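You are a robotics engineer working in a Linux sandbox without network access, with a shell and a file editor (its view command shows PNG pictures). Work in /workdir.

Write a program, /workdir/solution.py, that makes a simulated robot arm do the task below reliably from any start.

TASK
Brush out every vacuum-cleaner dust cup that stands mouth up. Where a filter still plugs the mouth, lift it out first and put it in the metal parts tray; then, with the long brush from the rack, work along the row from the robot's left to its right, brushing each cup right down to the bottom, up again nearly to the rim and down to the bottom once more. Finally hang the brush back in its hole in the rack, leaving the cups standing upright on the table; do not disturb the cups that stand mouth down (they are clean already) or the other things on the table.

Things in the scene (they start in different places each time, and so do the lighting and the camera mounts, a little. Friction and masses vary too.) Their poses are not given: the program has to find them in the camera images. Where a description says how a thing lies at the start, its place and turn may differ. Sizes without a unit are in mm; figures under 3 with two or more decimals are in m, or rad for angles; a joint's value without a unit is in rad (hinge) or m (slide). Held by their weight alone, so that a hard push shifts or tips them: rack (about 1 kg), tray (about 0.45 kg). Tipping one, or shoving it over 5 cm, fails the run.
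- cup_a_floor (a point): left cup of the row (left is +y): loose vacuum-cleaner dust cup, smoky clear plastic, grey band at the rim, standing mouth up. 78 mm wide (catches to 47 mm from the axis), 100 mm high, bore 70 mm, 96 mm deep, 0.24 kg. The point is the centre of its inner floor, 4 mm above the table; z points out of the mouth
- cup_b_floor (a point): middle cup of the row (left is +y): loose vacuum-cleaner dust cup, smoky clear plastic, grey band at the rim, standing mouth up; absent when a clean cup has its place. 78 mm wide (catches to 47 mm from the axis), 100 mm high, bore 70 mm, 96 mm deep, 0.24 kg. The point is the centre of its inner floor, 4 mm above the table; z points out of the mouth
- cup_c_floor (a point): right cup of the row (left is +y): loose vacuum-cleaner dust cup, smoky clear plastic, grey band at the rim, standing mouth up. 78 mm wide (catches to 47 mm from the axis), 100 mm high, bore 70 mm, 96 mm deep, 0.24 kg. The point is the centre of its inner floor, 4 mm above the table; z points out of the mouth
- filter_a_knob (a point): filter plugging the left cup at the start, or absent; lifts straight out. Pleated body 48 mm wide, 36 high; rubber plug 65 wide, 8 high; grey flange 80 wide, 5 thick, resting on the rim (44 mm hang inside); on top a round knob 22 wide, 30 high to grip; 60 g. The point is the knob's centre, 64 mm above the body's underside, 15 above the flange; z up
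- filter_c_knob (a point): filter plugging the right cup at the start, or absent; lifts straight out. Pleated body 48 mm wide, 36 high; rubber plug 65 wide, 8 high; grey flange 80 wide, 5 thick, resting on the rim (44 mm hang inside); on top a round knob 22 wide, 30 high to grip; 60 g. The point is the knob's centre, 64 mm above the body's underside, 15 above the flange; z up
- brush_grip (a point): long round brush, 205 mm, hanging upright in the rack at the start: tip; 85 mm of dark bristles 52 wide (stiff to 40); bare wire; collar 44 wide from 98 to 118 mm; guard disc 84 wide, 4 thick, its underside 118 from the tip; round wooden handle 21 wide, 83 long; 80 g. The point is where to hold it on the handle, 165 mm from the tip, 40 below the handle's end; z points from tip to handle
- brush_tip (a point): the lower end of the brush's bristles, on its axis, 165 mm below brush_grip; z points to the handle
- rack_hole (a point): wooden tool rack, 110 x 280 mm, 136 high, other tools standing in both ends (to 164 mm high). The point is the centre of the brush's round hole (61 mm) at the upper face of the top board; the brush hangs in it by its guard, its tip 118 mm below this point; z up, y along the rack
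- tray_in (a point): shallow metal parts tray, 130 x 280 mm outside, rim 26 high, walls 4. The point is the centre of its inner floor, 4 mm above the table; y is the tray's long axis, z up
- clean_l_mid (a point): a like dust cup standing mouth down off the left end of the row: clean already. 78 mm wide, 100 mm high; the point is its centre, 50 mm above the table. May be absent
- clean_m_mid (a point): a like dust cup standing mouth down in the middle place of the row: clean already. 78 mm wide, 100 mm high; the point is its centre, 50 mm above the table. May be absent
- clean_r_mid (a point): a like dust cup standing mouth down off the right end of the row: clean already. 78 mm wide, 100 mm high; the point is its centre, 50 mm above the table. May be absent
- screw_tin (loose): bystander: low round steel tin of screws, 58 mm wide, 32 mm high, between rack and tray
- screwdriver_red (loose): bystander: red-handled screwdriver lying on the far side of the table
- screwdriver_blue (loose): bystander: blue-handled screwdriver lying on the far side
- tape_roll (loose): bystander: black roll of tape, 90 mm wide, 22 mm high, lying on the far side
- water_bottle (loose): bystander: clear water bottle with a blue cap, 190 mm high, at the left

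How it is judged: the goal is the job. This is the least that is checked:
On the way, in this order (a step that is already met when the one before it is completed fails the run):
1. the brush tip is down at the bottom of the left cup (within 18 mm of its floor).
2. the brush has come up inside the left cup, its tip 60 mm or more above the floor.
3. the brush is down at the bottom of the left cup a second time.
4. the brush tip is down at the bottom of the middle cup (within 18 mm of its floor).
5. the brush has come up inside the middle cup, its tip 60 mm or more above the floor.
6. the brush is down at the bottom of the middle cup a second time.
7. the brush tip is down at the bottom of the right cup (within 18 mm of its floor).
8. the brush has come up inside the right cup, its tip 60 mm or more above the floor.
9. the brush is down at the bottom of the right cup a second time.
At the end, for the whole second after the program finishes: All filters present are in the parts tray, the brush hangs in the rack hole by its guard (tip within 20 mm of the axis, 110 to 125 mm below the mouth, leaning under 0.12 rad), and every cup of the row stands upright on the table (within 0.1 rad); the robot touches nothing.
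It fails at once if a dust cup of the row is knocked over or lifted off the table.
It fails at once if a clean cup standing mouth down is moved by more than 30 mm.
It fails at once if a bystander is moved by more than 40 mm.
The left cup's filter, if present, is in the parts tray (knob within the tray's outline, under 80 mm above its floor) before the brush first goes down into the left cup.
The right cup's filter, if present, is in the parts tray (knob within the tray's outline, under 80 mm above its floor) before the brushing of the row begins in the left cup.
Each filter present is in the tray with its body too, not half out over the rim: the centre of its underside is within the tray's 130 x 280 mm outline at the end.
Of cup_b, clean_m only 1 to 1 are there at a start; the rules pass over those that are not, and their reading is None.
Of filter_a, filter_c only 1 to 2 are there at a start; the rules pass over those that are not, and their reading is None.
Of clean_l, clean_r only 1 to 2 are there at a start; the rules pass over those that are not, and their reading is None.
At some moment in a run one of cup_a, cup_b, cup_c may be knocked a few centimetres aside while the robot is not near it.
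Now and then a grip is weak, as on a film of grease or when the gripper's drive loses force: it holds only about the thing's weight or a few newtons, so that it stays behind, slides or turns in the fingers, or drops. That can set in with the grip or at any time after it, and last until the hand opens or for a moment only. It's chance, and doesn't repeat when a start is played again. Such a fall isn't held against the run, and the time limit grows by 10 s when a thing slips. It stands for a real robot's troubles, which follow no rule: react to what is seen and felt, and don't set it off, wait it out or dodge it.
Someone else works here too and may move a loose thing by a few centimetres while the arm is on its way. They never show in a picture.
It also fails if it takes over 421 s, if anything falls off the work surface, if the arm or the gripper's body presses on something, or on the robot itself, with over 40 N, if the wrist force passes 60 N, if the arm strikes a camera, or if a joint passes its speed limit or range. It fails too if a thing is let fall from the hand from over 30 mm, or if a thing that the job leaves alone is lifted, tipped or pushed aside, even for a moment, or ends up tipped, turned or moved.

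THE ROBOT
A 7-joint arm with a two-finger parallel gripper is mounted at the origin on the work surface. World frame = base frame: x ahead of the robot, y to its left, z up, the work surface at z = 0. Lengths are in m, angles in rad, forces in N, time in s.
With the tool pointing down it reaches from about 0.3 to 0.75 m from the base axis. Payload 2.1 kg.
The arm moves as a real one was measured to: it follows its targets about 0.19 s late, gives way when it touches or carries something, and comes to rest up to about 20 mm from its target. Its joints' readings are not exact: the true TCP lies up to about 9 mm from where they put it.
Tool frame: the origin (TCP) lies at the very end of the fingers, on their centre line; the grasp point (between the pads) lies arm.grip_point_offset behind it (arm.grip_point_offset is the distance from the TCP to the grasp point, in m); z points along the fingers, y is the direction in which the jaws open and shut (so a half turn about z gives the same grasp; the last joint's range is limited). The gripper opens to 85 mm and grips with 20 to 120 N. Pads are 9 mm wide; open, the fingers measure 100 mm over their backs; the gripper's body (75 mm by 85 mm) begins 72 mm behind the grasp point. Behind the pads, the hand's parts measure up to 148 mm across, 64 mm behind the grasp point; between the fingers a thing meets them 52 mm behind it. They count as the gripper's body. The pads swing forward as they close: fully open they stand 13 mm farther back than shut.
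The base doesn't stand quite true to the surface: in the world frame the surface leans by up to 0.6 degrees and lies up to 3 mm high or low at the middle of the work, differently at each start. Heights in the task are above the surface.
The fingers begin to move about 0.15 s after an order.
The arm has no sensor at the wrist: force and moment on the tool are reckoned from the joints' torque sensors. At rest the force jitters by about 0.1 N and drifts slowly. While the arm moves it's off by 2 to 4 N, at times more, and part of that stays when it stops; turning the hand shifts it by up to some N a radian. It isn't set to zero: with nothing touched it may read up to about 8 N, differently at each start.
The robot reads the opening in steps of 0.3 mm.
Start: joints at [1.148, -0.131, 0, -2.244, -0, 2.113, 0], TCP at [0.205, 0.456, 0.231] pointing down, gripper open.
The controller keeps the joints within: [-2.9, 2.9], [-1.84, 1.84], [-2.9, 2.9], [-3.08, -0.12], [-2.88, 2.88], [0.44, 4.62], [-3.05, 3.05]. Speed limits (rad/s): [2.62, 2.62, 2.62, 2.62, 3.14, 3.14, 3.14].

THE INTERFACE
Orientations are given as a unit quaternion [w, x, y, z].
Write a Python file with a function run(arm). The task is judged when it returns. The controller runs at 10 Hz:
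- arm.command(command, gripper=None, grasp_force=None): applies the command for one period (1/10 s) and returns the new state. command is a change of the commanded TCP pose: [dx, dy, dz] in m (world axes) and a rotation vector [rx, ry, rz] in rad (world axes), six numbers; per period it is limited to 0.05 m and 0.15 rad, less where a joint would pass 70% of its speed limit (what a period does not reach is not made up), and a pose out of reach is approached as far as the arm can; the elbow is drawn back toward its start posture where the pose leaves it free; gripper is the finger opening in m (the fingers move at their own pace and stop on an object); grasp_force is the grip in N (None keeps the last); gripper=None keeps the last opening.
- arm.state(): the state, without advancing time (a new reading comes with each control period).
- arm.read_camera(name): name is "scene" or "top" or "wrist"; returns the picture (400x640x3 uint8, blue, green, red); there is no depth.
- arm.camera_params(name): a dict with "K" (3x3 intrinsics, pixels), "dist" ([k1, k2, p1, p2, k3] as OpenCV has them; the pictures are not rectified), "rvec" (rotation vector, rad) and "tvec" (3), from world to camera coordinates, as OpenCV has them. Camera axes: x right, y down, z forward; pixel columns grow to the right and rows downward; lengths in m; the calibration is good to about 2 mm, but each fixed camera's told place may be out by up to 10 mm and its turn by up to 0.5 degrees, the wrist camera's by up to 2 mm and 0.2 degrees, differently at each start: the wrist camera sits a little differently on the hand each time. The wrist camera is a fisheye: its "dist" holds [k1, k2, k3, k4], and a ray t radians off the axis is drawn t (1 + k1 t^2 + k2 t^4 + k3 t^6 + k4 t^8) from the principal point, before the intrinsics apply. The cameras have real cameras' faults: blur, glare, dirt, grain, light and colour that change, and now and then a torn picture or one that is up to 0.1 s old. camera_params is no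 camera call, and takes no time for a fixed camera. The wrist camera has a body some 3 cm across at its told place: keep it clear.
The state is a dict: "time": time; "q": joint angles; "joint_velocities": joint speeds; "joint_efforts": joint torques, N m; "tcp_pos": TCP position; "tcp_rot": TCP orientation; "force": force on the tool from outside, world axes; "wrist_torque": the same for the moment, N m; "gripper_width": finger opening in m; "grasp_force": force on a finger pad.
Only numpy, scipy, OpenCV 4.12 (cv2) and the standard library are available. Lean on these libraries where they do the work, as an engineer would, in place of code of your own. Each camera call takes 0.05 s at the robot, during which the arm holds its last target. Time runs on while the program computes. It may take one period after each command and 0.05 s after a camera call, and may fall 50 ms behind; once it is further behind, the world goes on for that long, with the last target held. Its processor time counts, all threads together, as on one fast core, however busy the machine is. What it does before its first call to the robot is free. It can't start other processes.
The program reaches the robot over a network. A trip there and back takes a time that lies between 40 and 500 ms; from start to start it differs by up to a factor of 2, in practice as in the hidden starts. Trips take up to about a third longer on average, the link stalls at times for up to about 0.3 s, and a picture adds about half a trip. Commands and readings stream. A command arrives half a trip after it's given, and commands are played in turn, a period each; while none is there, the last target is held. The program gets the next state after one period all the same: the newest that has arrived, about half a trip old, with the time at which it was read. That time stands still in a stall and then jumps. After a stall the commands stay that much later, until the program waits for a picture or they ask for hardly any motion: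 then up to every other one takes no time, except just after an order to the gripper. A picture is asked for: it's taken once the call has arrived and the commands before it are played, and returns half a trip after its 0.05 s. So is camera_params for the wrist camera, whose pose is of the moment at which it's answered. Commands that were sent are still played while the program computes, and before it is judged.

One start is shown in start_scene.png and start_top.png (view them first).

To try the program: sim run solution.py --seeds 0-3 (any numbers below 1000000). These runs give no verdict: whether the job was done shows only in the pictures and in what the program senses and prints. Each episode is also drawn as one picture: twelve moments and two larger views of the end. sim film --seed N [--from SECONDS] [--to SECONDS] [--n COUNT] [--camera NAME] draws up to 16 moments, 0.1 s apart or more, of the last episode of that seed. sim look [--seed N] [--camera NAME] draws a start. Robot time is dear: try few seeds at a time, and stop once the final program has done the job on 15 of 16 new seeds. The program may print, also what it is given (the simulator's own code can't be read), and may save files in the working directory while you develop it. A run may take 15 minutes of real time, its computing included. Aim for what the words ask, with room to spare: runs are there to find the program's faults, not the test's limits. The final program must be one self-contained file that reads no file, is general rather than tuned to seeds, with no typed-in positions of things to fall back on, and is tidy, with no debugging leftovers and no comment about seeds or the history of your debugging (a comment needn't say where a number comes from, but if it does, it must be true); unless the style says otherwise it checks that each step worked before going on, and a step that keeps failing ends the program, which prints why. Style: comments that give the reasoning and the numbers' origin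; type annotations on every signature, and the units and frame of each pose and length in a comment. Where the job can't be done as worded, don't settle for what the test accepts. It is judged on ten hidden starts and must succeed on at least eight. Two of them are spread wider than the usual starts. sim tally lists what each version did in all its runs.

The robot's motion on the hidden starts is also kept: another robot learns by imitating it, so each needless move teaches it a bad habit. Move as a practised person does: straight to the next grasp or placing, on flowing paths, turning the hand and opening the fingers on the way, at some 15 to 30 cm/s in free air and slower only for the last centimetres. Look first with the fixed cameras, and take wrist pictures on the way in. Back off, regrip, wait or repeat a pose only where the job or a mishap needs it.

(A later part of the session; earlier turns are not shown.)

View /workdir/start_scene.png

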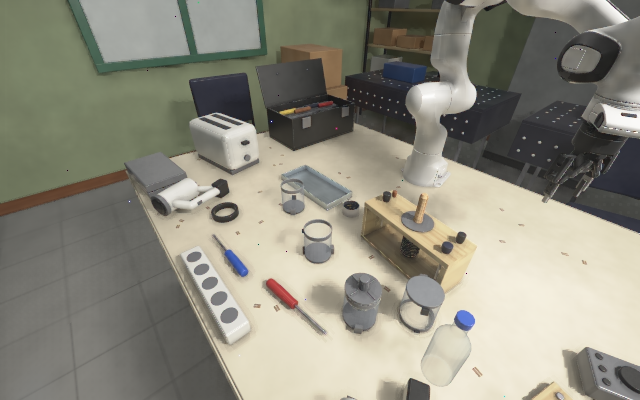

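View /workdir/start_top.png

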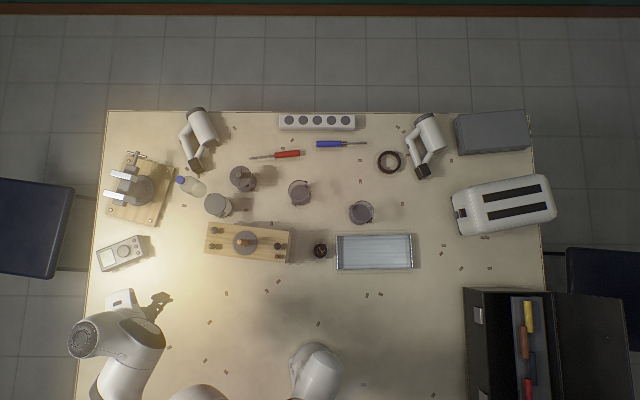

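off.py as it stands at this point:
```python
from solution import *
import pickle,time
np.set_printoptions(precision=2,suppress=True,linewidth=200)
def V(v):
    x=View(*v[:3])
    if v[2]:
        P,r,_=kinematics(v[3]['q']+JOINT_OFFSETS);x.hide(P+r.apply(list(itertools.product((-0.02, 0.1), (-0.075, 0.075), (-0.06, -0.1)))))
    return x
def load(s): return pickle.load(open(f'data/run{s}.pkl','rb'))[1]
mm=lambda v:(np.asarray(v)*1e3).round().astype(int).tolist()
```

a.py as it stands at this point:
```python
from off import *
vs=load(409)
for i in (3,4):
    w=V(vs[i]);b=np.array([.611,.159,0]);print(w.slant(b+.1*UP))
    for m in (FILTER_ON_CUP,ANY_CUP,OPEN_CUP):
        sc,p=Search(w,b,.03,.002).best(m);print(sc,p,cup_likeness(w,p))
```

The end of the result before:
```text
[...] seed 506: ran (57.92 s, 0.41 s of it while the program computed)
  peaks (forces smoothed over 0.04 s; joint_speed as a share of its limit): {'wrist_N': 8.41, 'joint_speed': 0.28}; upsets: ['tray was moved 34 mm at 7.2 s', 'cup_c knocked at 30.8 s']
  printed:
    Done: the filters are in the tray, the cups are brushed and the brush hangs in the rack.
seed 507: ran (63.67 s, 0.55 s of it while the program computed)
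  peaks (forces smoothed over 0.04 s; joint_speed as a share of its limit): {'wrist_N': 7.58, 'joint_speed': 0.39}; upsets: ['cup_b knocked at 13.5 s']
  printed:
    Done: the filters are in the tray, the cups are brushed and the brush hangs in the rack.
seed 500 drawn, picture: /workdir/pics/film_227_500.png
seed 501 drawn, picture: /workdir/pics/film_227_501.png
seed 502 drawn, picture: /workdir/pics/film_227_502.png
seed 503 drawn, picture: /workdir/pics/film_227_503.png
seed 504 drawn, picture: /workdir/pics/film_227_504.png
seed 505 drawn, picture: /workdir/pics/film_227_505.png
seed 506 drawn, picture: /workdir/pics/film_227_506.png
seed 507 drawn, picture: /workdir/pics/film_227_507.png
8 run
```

```bash
cd /workdir && sim run solution.py --seeds 508-515; cat > ends.py <<'P'
import cv2,glob,sys,numpy as np
ims=[]
for s in sys.argv[1:]:
    i=cv2.imread(sorted(glob.glob(f'pics/film_*_{s}.png'))[-1]);H=i.shape[0]
    a=i[675:1030,100:560];b=cv2.resize(i[780:1030,720:1080],(511,355))
    x=np.hstack([a,b]);x=(255*np.clip(x/np.percentile(x,98),0,1)).astype('u1');cv2.putText(x,s,(5,25),0,.9,(0,0,255),2);ims.append(x)
cv2.imwrite('v.png',np.vstack([np.hstack(ims[j:j+2]) for j in range(0,len(ims),2)]))
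P
python3 ends.py $(seq 500 507); cp v.png v0.png; python3 ends.py $(seq 508 515); cp v.png v1.png
```

View /workdir/v0.png

View /workdir/v1.png

```text
seed 508: ran (49.3 s, 0.55 s of it while the program computed)
  peaks (forces smoothed over 0.04 s; joint_speed as a share of its limit): {'wrist_N': 6.45, 'joint_speed': 0.41}; upsets: ['tray was moved 34 mm at 5.9 s']
  printed:
    Done: the filters are in the tray, the cups are brushed and the brush hangs in the rack.
seed 509: ran (62.75 s, 0.52 s of it while the program computed)
  peaks (forces smoothed over 0.04 s; joint_speed as a share of its limit): {'wrist_N': 7.55, 'joint_speed': 0.43}; upsets: ['cup_b knocked at 16.1 s']
  printed:
    Done: the filters are in the tray, the cups are brushed and the brush hangs in the rack.
seed 510: ran (63.97 s, 0.51 s of it while the program computed)
  peaks (forces smoothed over 0.04 s; joint_speed as a share of its limit): {'wrist_N': 8.91, 'joint_speed': 0.31}; upsets: ['cup_c knocked at 38.3 s']
  printed:
    Done: the filters are in the tray, the cups are brushed and the brush hangs in the rack.
seed 511: ran (53.14 s, 0.6 s of it while the program computed)
  peaks (forces smoothed over 0.04 s; joint_speed as a share of its limit): {'wrist_N': 8.77, 'joint_speed': 0.26}
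  printed:
    Done: the filters are in the tray, the cups are brushed and the brush hangs in the rack.
seed 512: ran (65.28 s, 0.51 s of it while the program computed)
  peaks (forces smoothed over 0.04 s; joint_speed as a share of its limit): {'wrist_N': 15.2, 'joint_speed': 0.38}; upsets: ['cup_a knocked at 46.9 s']
  printed:
    Done: the filters are in the tray, the cups are brushed and the brush hangs in the rack.
seed 513: ran (66.07 s, 0.48 s of it while the program computed)
  peaks (forces smoothed over 0.04 s; joint_speed as a share of its limit): {'wrist_N': 7.18, 'joint_speed': 0.32}; upsets: ['tray was moved 31 mm at 3.4 s']
  printed:
    Done: the filters are in the tray, the cups are brushed and the brush hangs in the rack.
seed 514: ran (64.8 s, 0.46 s of it while the program computed)
  peaks (forces smoothed over 0.04 s; joint_speed as a share of its limit): {'wrist_N': 6.85, 'joint_speed': 0.25}
  printed:
    Done: the filters are in the tray, the cups are brushed and the brush hangs in the rack.
seed 515: ran (51.19 s, 0.6 s of it while the program computed)
  peaks (forces smoothed over 0.04 s; joint_speed as a share of its limit): {'wrist_N': 9.02, 'joint_speed': 0.31}; upsets: ['cup_a knocked at 35.5 s']
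  printed:
    Done: the filters are in the tray, the cups are brushed and the brush hangs in the rack.
seed 508 drawn, picture: /workdir/pics/film_235_508.png
seed 509 drawn, picture: /workdir/pics/film_235_509.png
seed 510 drawn, picture: /workdir/pics/film_235_510.png
seed 511 drawn, picture: /workdir/pics/film_235_511.png
seed 512 drawn, picture: /workdir/pics/film_235_512.png
seed 513 drawn, picture: /workdir/pics/film_235_513.png
seed 514 drawn, picture: /workdir/pics/film_235_514.png
seed 515 drawn, picture: /workdir/pics/film_235_515.png
8 run
```

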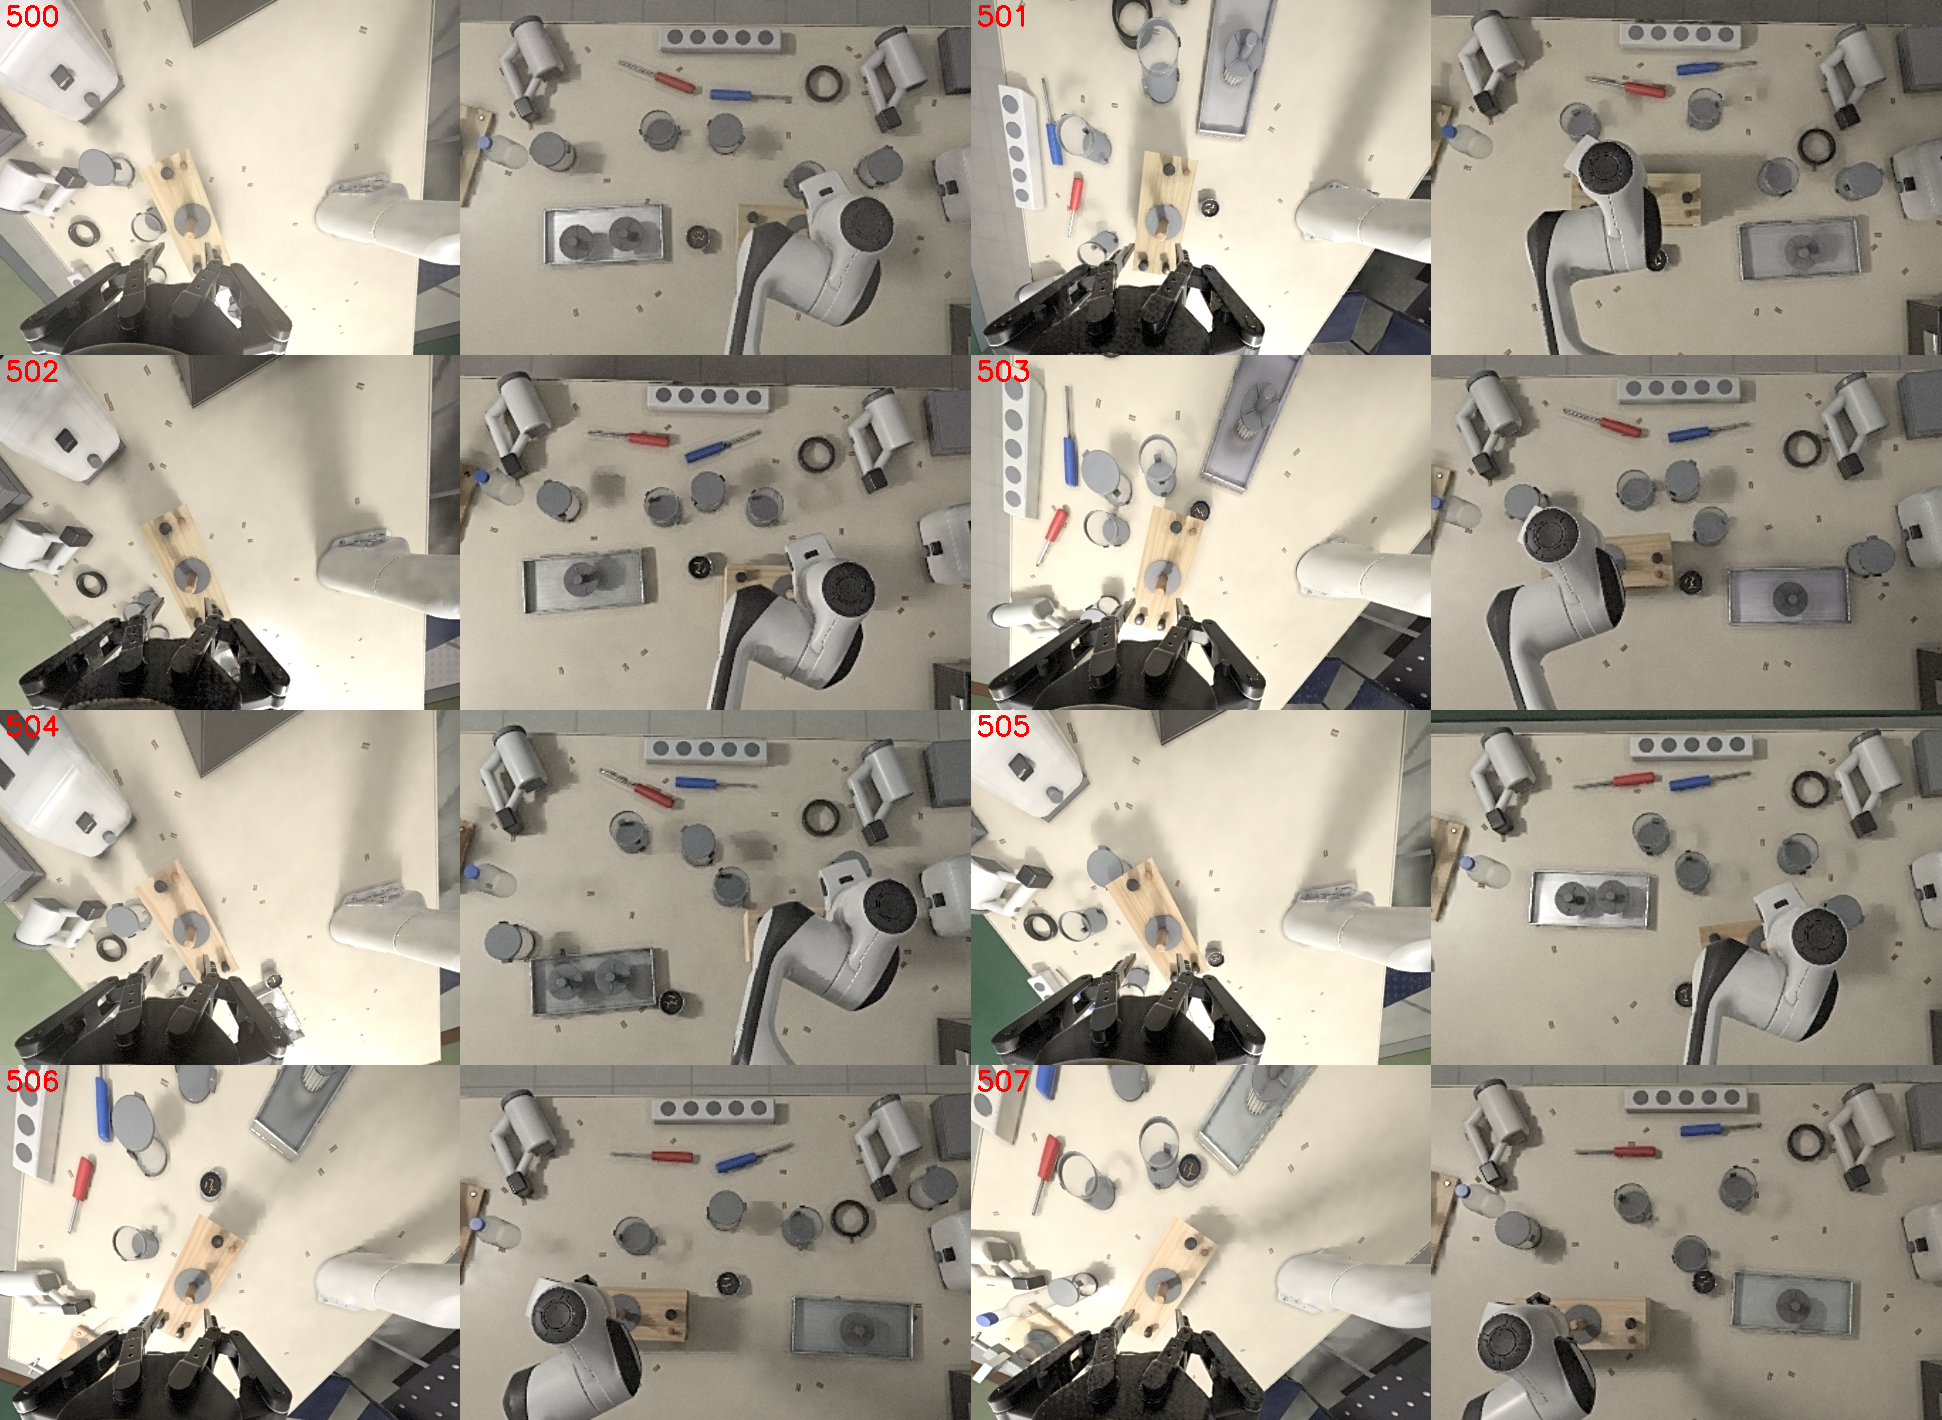

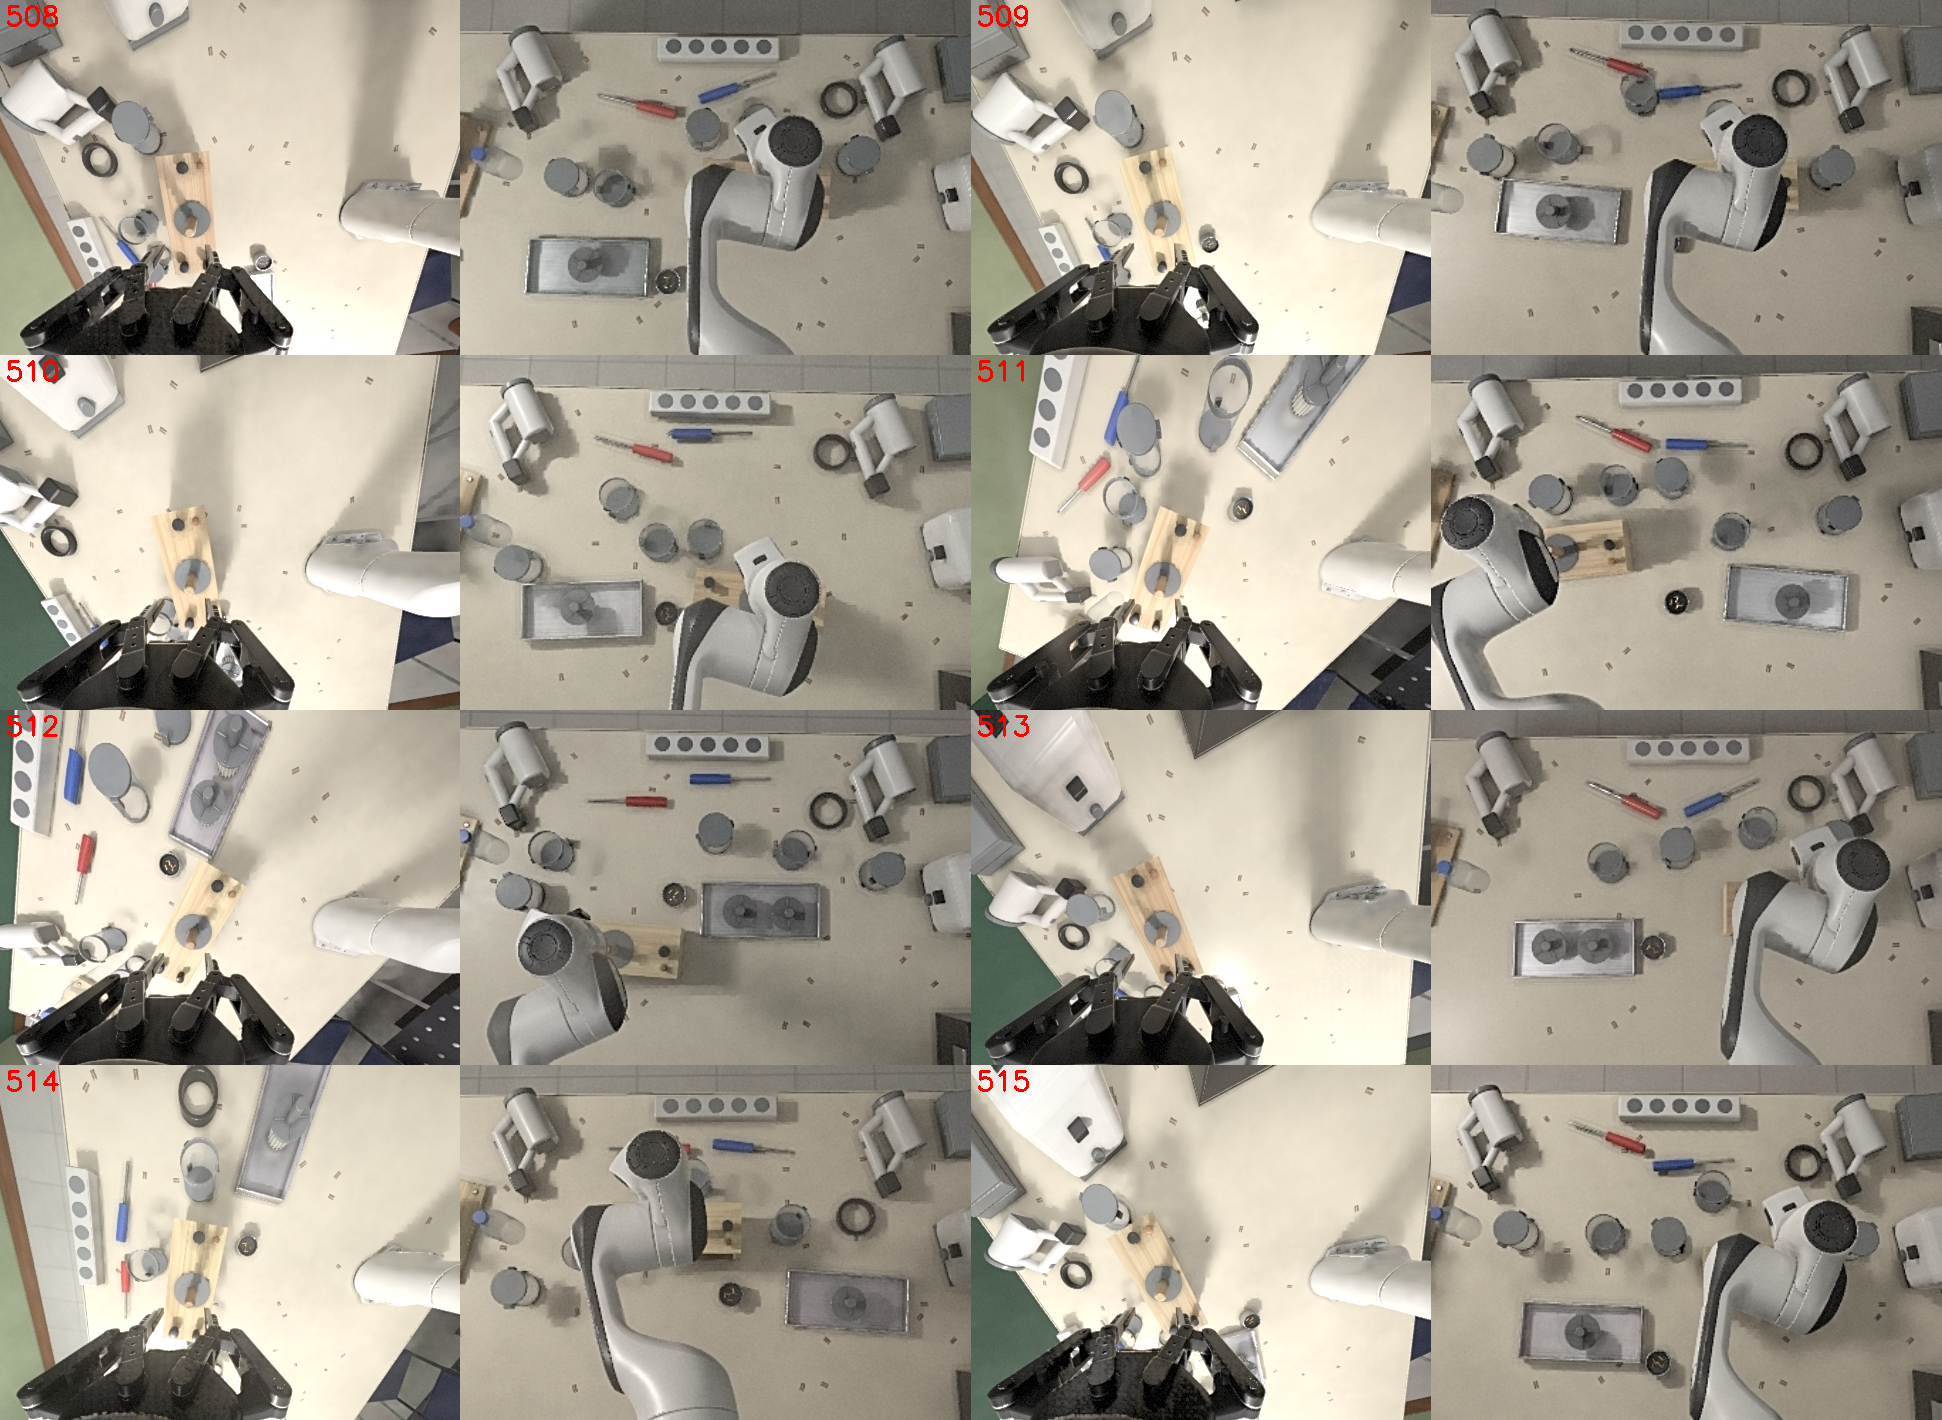

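```bash
cd /workdir && cmp solution.py final_candidate.py && echo same; sim tally | tail -22; sim film --seed 507 --from 24 --to 33 --n 16 --camera scene; python3 - <<'P'
import re
t=open('/workdir/all.txt').read()
print(len(re.findall(r'(?m)^seed \d+: ran',t)),'dev runs; slips reported:',len(re.findall(r"upsets:.*(slip|weak|grip)",t)))
P
```

```text
same
versions 1-18: 188 runs
version 19, dev.py: 2 runs, on seeds 20-21; peak wrist force 8 N, highest fall 136 mm, largest shift of a thing to be left alone 0 mm
version 20, dev.py: 1 runs, on seeds 16; peak wrist force 4 N, highest fall 77 mm, largest shift of a thing to be left alone 0 mm
version 21, dev.py: 4 runs, on seeds 100-103; peak wrist force 10 N, highest fall 0 mm, largest shift of a thing to be left alone 21 mm
version 22, dev.py: 4 runs, on seeds 103,203,219,234; peak wrist force 9 N, highest fall 0 mm, largest shift of a thing to be left alone 3 mm
version 23, dev.py: 6 runs, on seeds 400-405; peak wrist force 11 N, highest fall 0 mm, largest shift of a thing to be left alone 38 mm
version 24, dev.py: 8 runs, on seeds 406-413; peak wrist force 12 N, highest fall 0 mm, largest shift of a thing to be left alone 0 mm
version 25, dev.py: 1 runs, on seeds 409; peak wrist force 6 N, highest fall 0 mm, largest shift of a thing to be left alone 0 mm
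version 26, dev.py: 1 runs, on seeds 411; peak wrist force 7 N, highest fall 0 mm, largest shift of a thing to be left alone 0 mm
version 27, dev.py: 1 runs, on seeds 402; peak wrist force 15 N, highest fall 1 mm, largest shift of a thing to be left alone 0 mm
version 28, dev.py: 1 runs, on seeds 409; peak wrist force 8 N, highest fall 0 mm, largest shift of a thing to be left alone 0 mm
version 29, dev.py: 2 runs, on seeds 16,402; peak wrist force 14 N, highest fall 84 mm, largest shift of a thing to be left alone 6 mm
version 30, solution.py as it stands: 16 runs, on seeds 500-515; peak wrist force 15 N, highest fall 0 mm, largest shift of a thing to be left alone 0 mm
picture: /workdir/pics/part_0_507.png
77 dev runs; slips reported: 0
```

View /workdir/pics/part_0_507.png

```bash
cd /workdir && cat > a.py <<'P'
from off import *
vs=load(403)
# clean cup left of the row, in wrist pictures through the run, with the hand's place
log=pickle.load(open('data/run403.pkl','rb'))[0]
for v in vs[2:]:
    w=V(v);b=np.array([.59,.37,0])
    if w.slant(b+.1*UP)<.9:
        r=Search(w,b,.07,.002).best(ANY_CUP);print(round(v[3]['time'],1),round(r[0],2),mm(r[1]))
for g,q,t,s,p,r in log:
    if 8<s['time']<10.5: print(round(s['time'],1),mm(p),np.round(s['force'],1))
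P
python3 a.py; sim film --seed 403 --from 8.8 --to 10.3 --n 12 --camera scene
```

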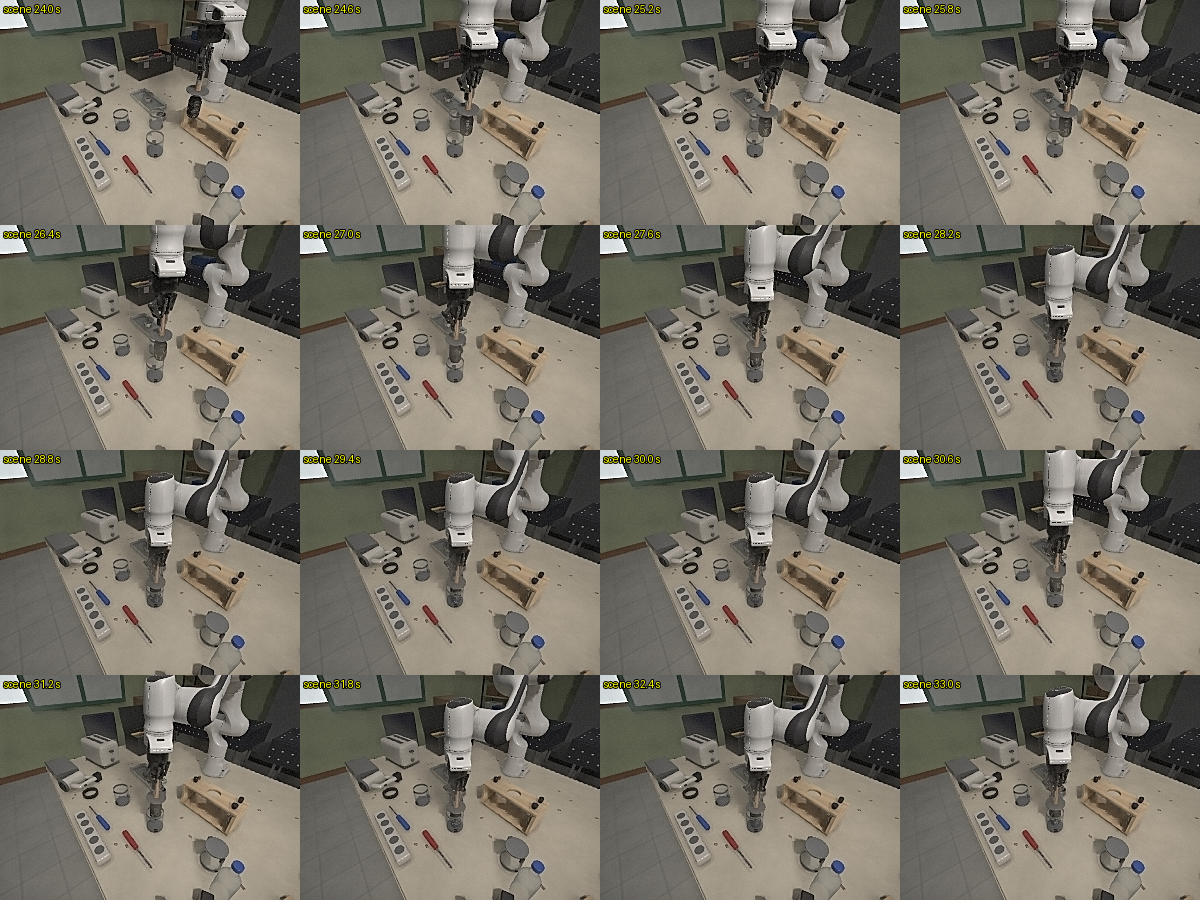

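```text
4.9 0.33 [576, 308, 0]
11.0 0.67 [566, 366, 0]
37.9 0.37 [520, 300, 0]
40.1 0.39 [574, 362, 0]
42.2 0.63 [564, 364, 0]
44.5 0.32 [520, 300, 0]
48.3 0.15 [578, 314, 0]
54.0 0.04 [614, 300, 0]
8.1 [561, 232, 108] [ 0.6 -0.7  2.6]
8.1 [561, 232, 108] [ 0.9 -0.6  2.4]
8.2 [561, 232, 108] [ 1.  -0.7  2.2]
8.3 [561, 232, 108] [ 0.8 -0.7  2. ]
8.4 [561, 232, 108] [ 1.  -0.8  1.9]
8.6 [561, 232, 109] [ 0.6 -0.6 -0.9]
8.6 [562, 232, 109] [ 0.8 -0.9 -1.3]
8.8 [562, 232, 112] [-0.5 -1.8 -1.4]
8.8 [563, 233, 117] [-0.4 -3.4 -4.3]
8.9 [565, 234, 125] [-1.  -3.5 -0.7]
9.0 [566, 234, 135] [-1.1 -3.5 -2.5]
9.2 [565, 235, 150] [-2.1 -1.9 -2.8]
9.2 [564, 237, 158] [ 1.1 -2.2 -1.3]
9.3 [559, 241, 169] [-0.2 -3.7 -2.4]
9.5 [547, 253, 182] [-0.2 -3.5 -0.4]
9.5 [535, 263, 187] [ 0.8 -3.3 -1.4]
9.6 [516, 277, 189] [ 0.4 -4.6 -2. ]
9.8 [491, 295, 189] [-0.9 -2.9 -0.8]
9.8 [482, 301, 189] [-1.9 -2.2 -1.6]
9.9 [441, 329, 189] [-1.2 -3.4 -1.6]
10.0 [420, 343, 189] [-1.6 -2.5 -2.2]
10.1 [408, 350, 189] [ 0.7 -4.  -4.3]
10.2 [385, 364, 189] [-2.  -2.9  1. ]
10.3 [378, 367, 189] [-0.2 -0.6 -1.1]
10.4 [368, 372, 189] [-2.2 -3.9 -1.4]
picture: /workdir/pics/part_1_403.png
```

```bash
cd /workdir && for s in 400 401 402 403 404 405 100 102; do sim film --seed $s --n 2 --camera top >/dev/null; done; python3 - <<'P'
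import cv2,glob,numpy as np,os
ims=[]
for s in (400,401,402,403,404,405,100,102):
    i=cv2.imread(max(glob.glob(f'pics/part_*_{s}.png'),key=os.path.getmtime));print(i.shape,end='')
    ims.append(i)
ims=[cv2.resize(i,(1000,int(1000*i.shape[0]/i.shape[1]))) for i in ims]
cv2.imwrite('v.png',np.vstack([np.hstack(ims[j:j+2]) for j in range(0,8,2)]))
P
```

View /workdir/v.png

```text
(450, 1200, 3)(450, 1200, 3)(450, 1200, 3)(450, 1200, 3)(450, 1200, 3)(450, 1200, 3)(450, 1200, 3)(450, 1200, 3)
```

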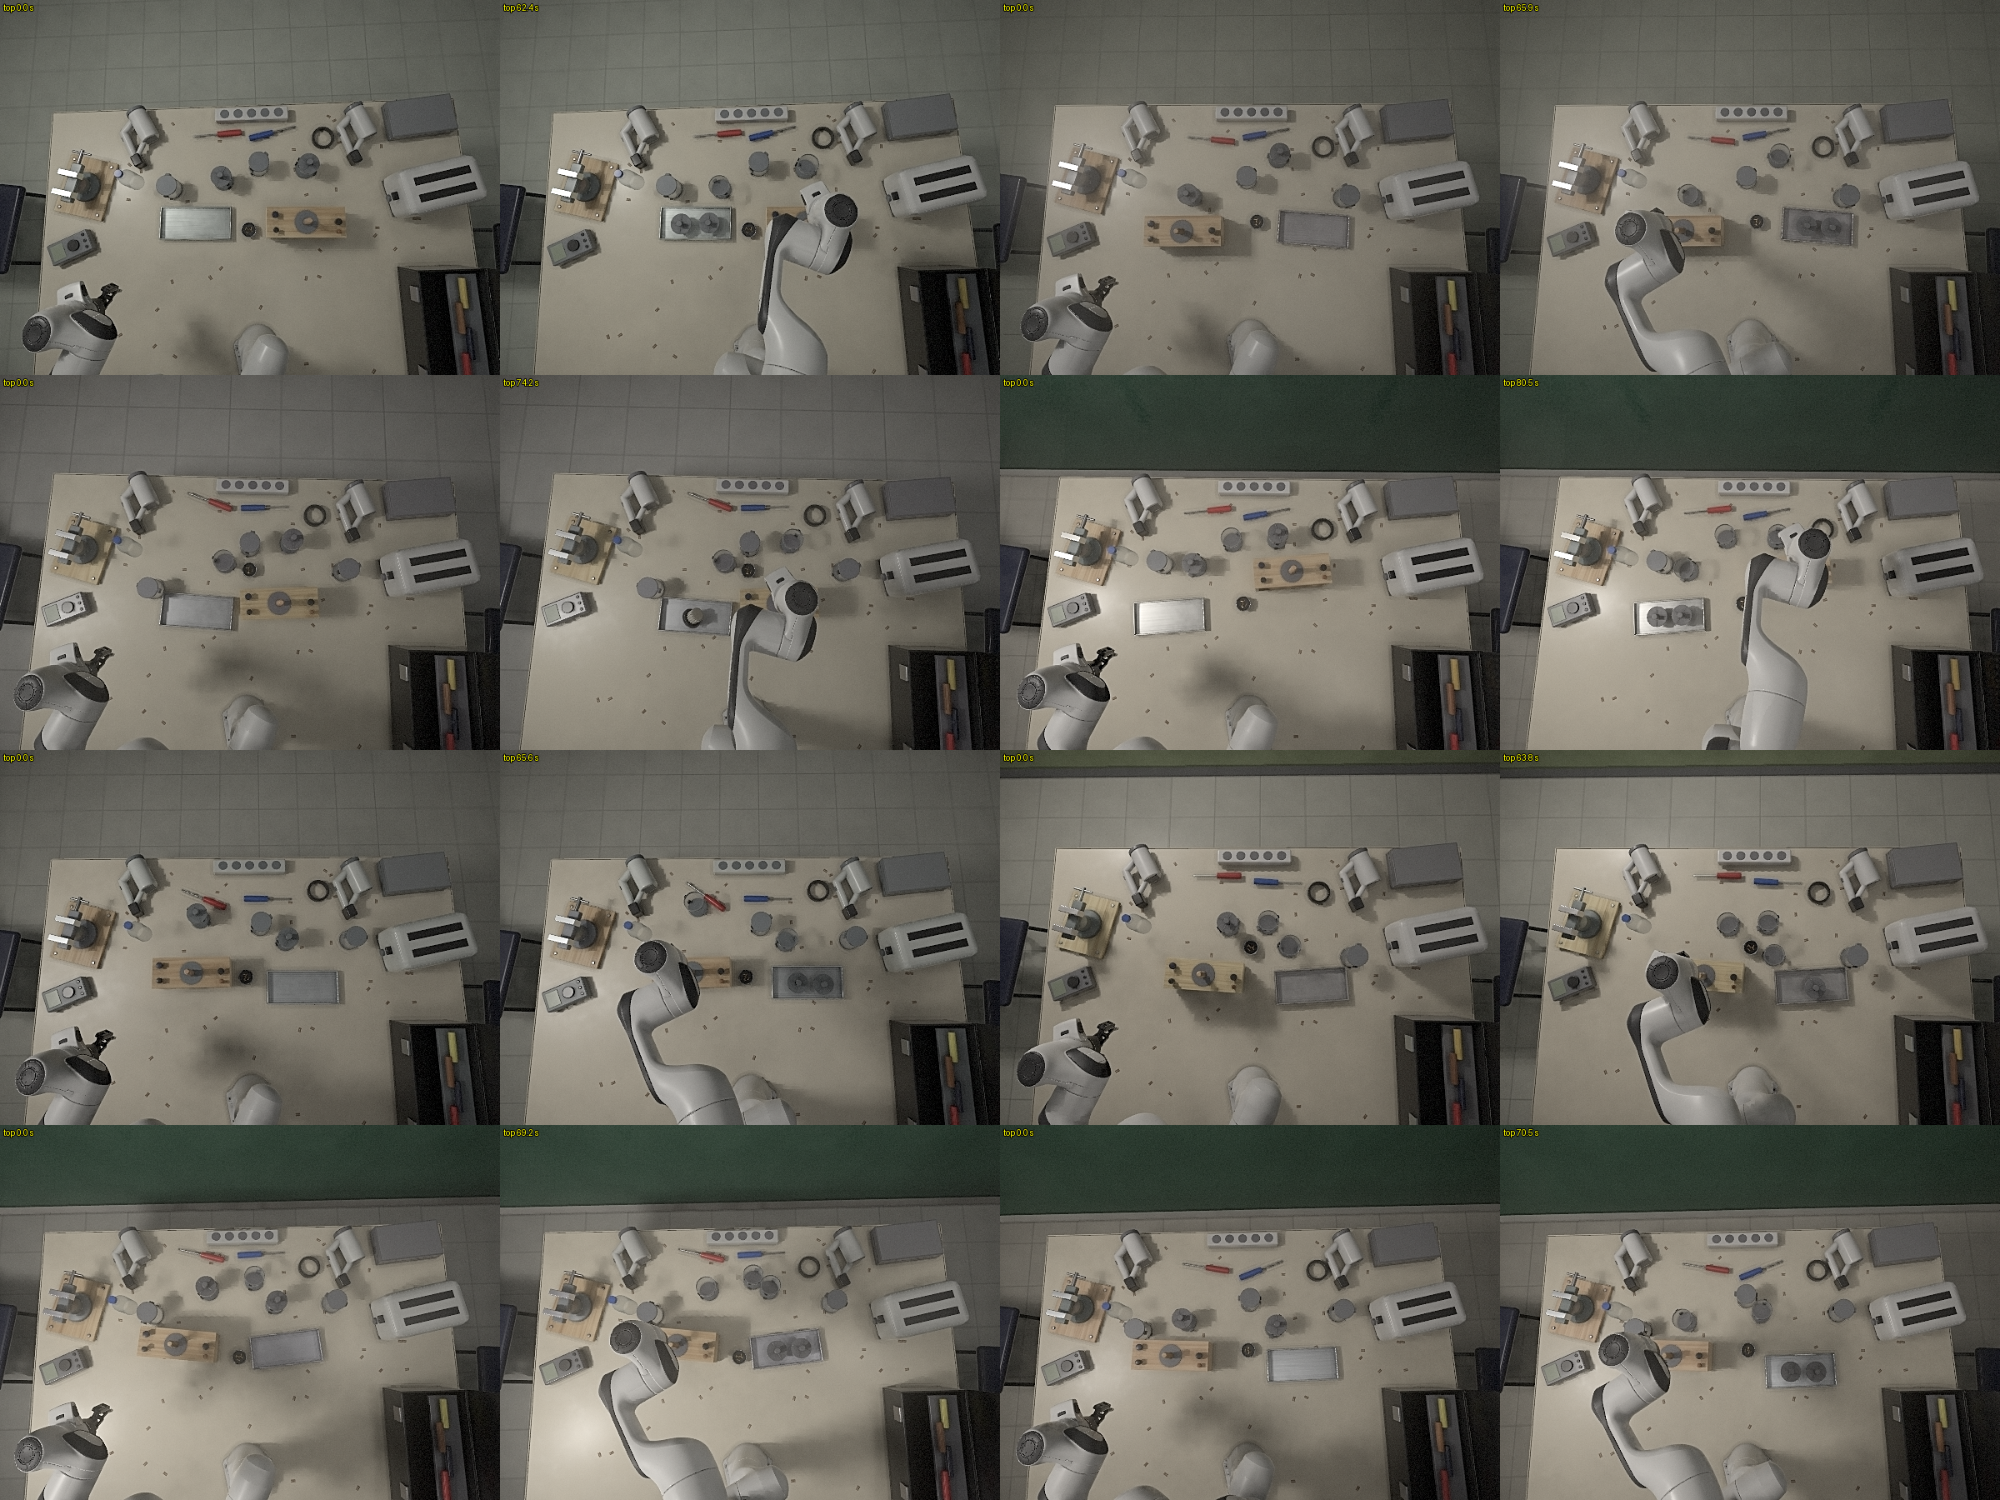

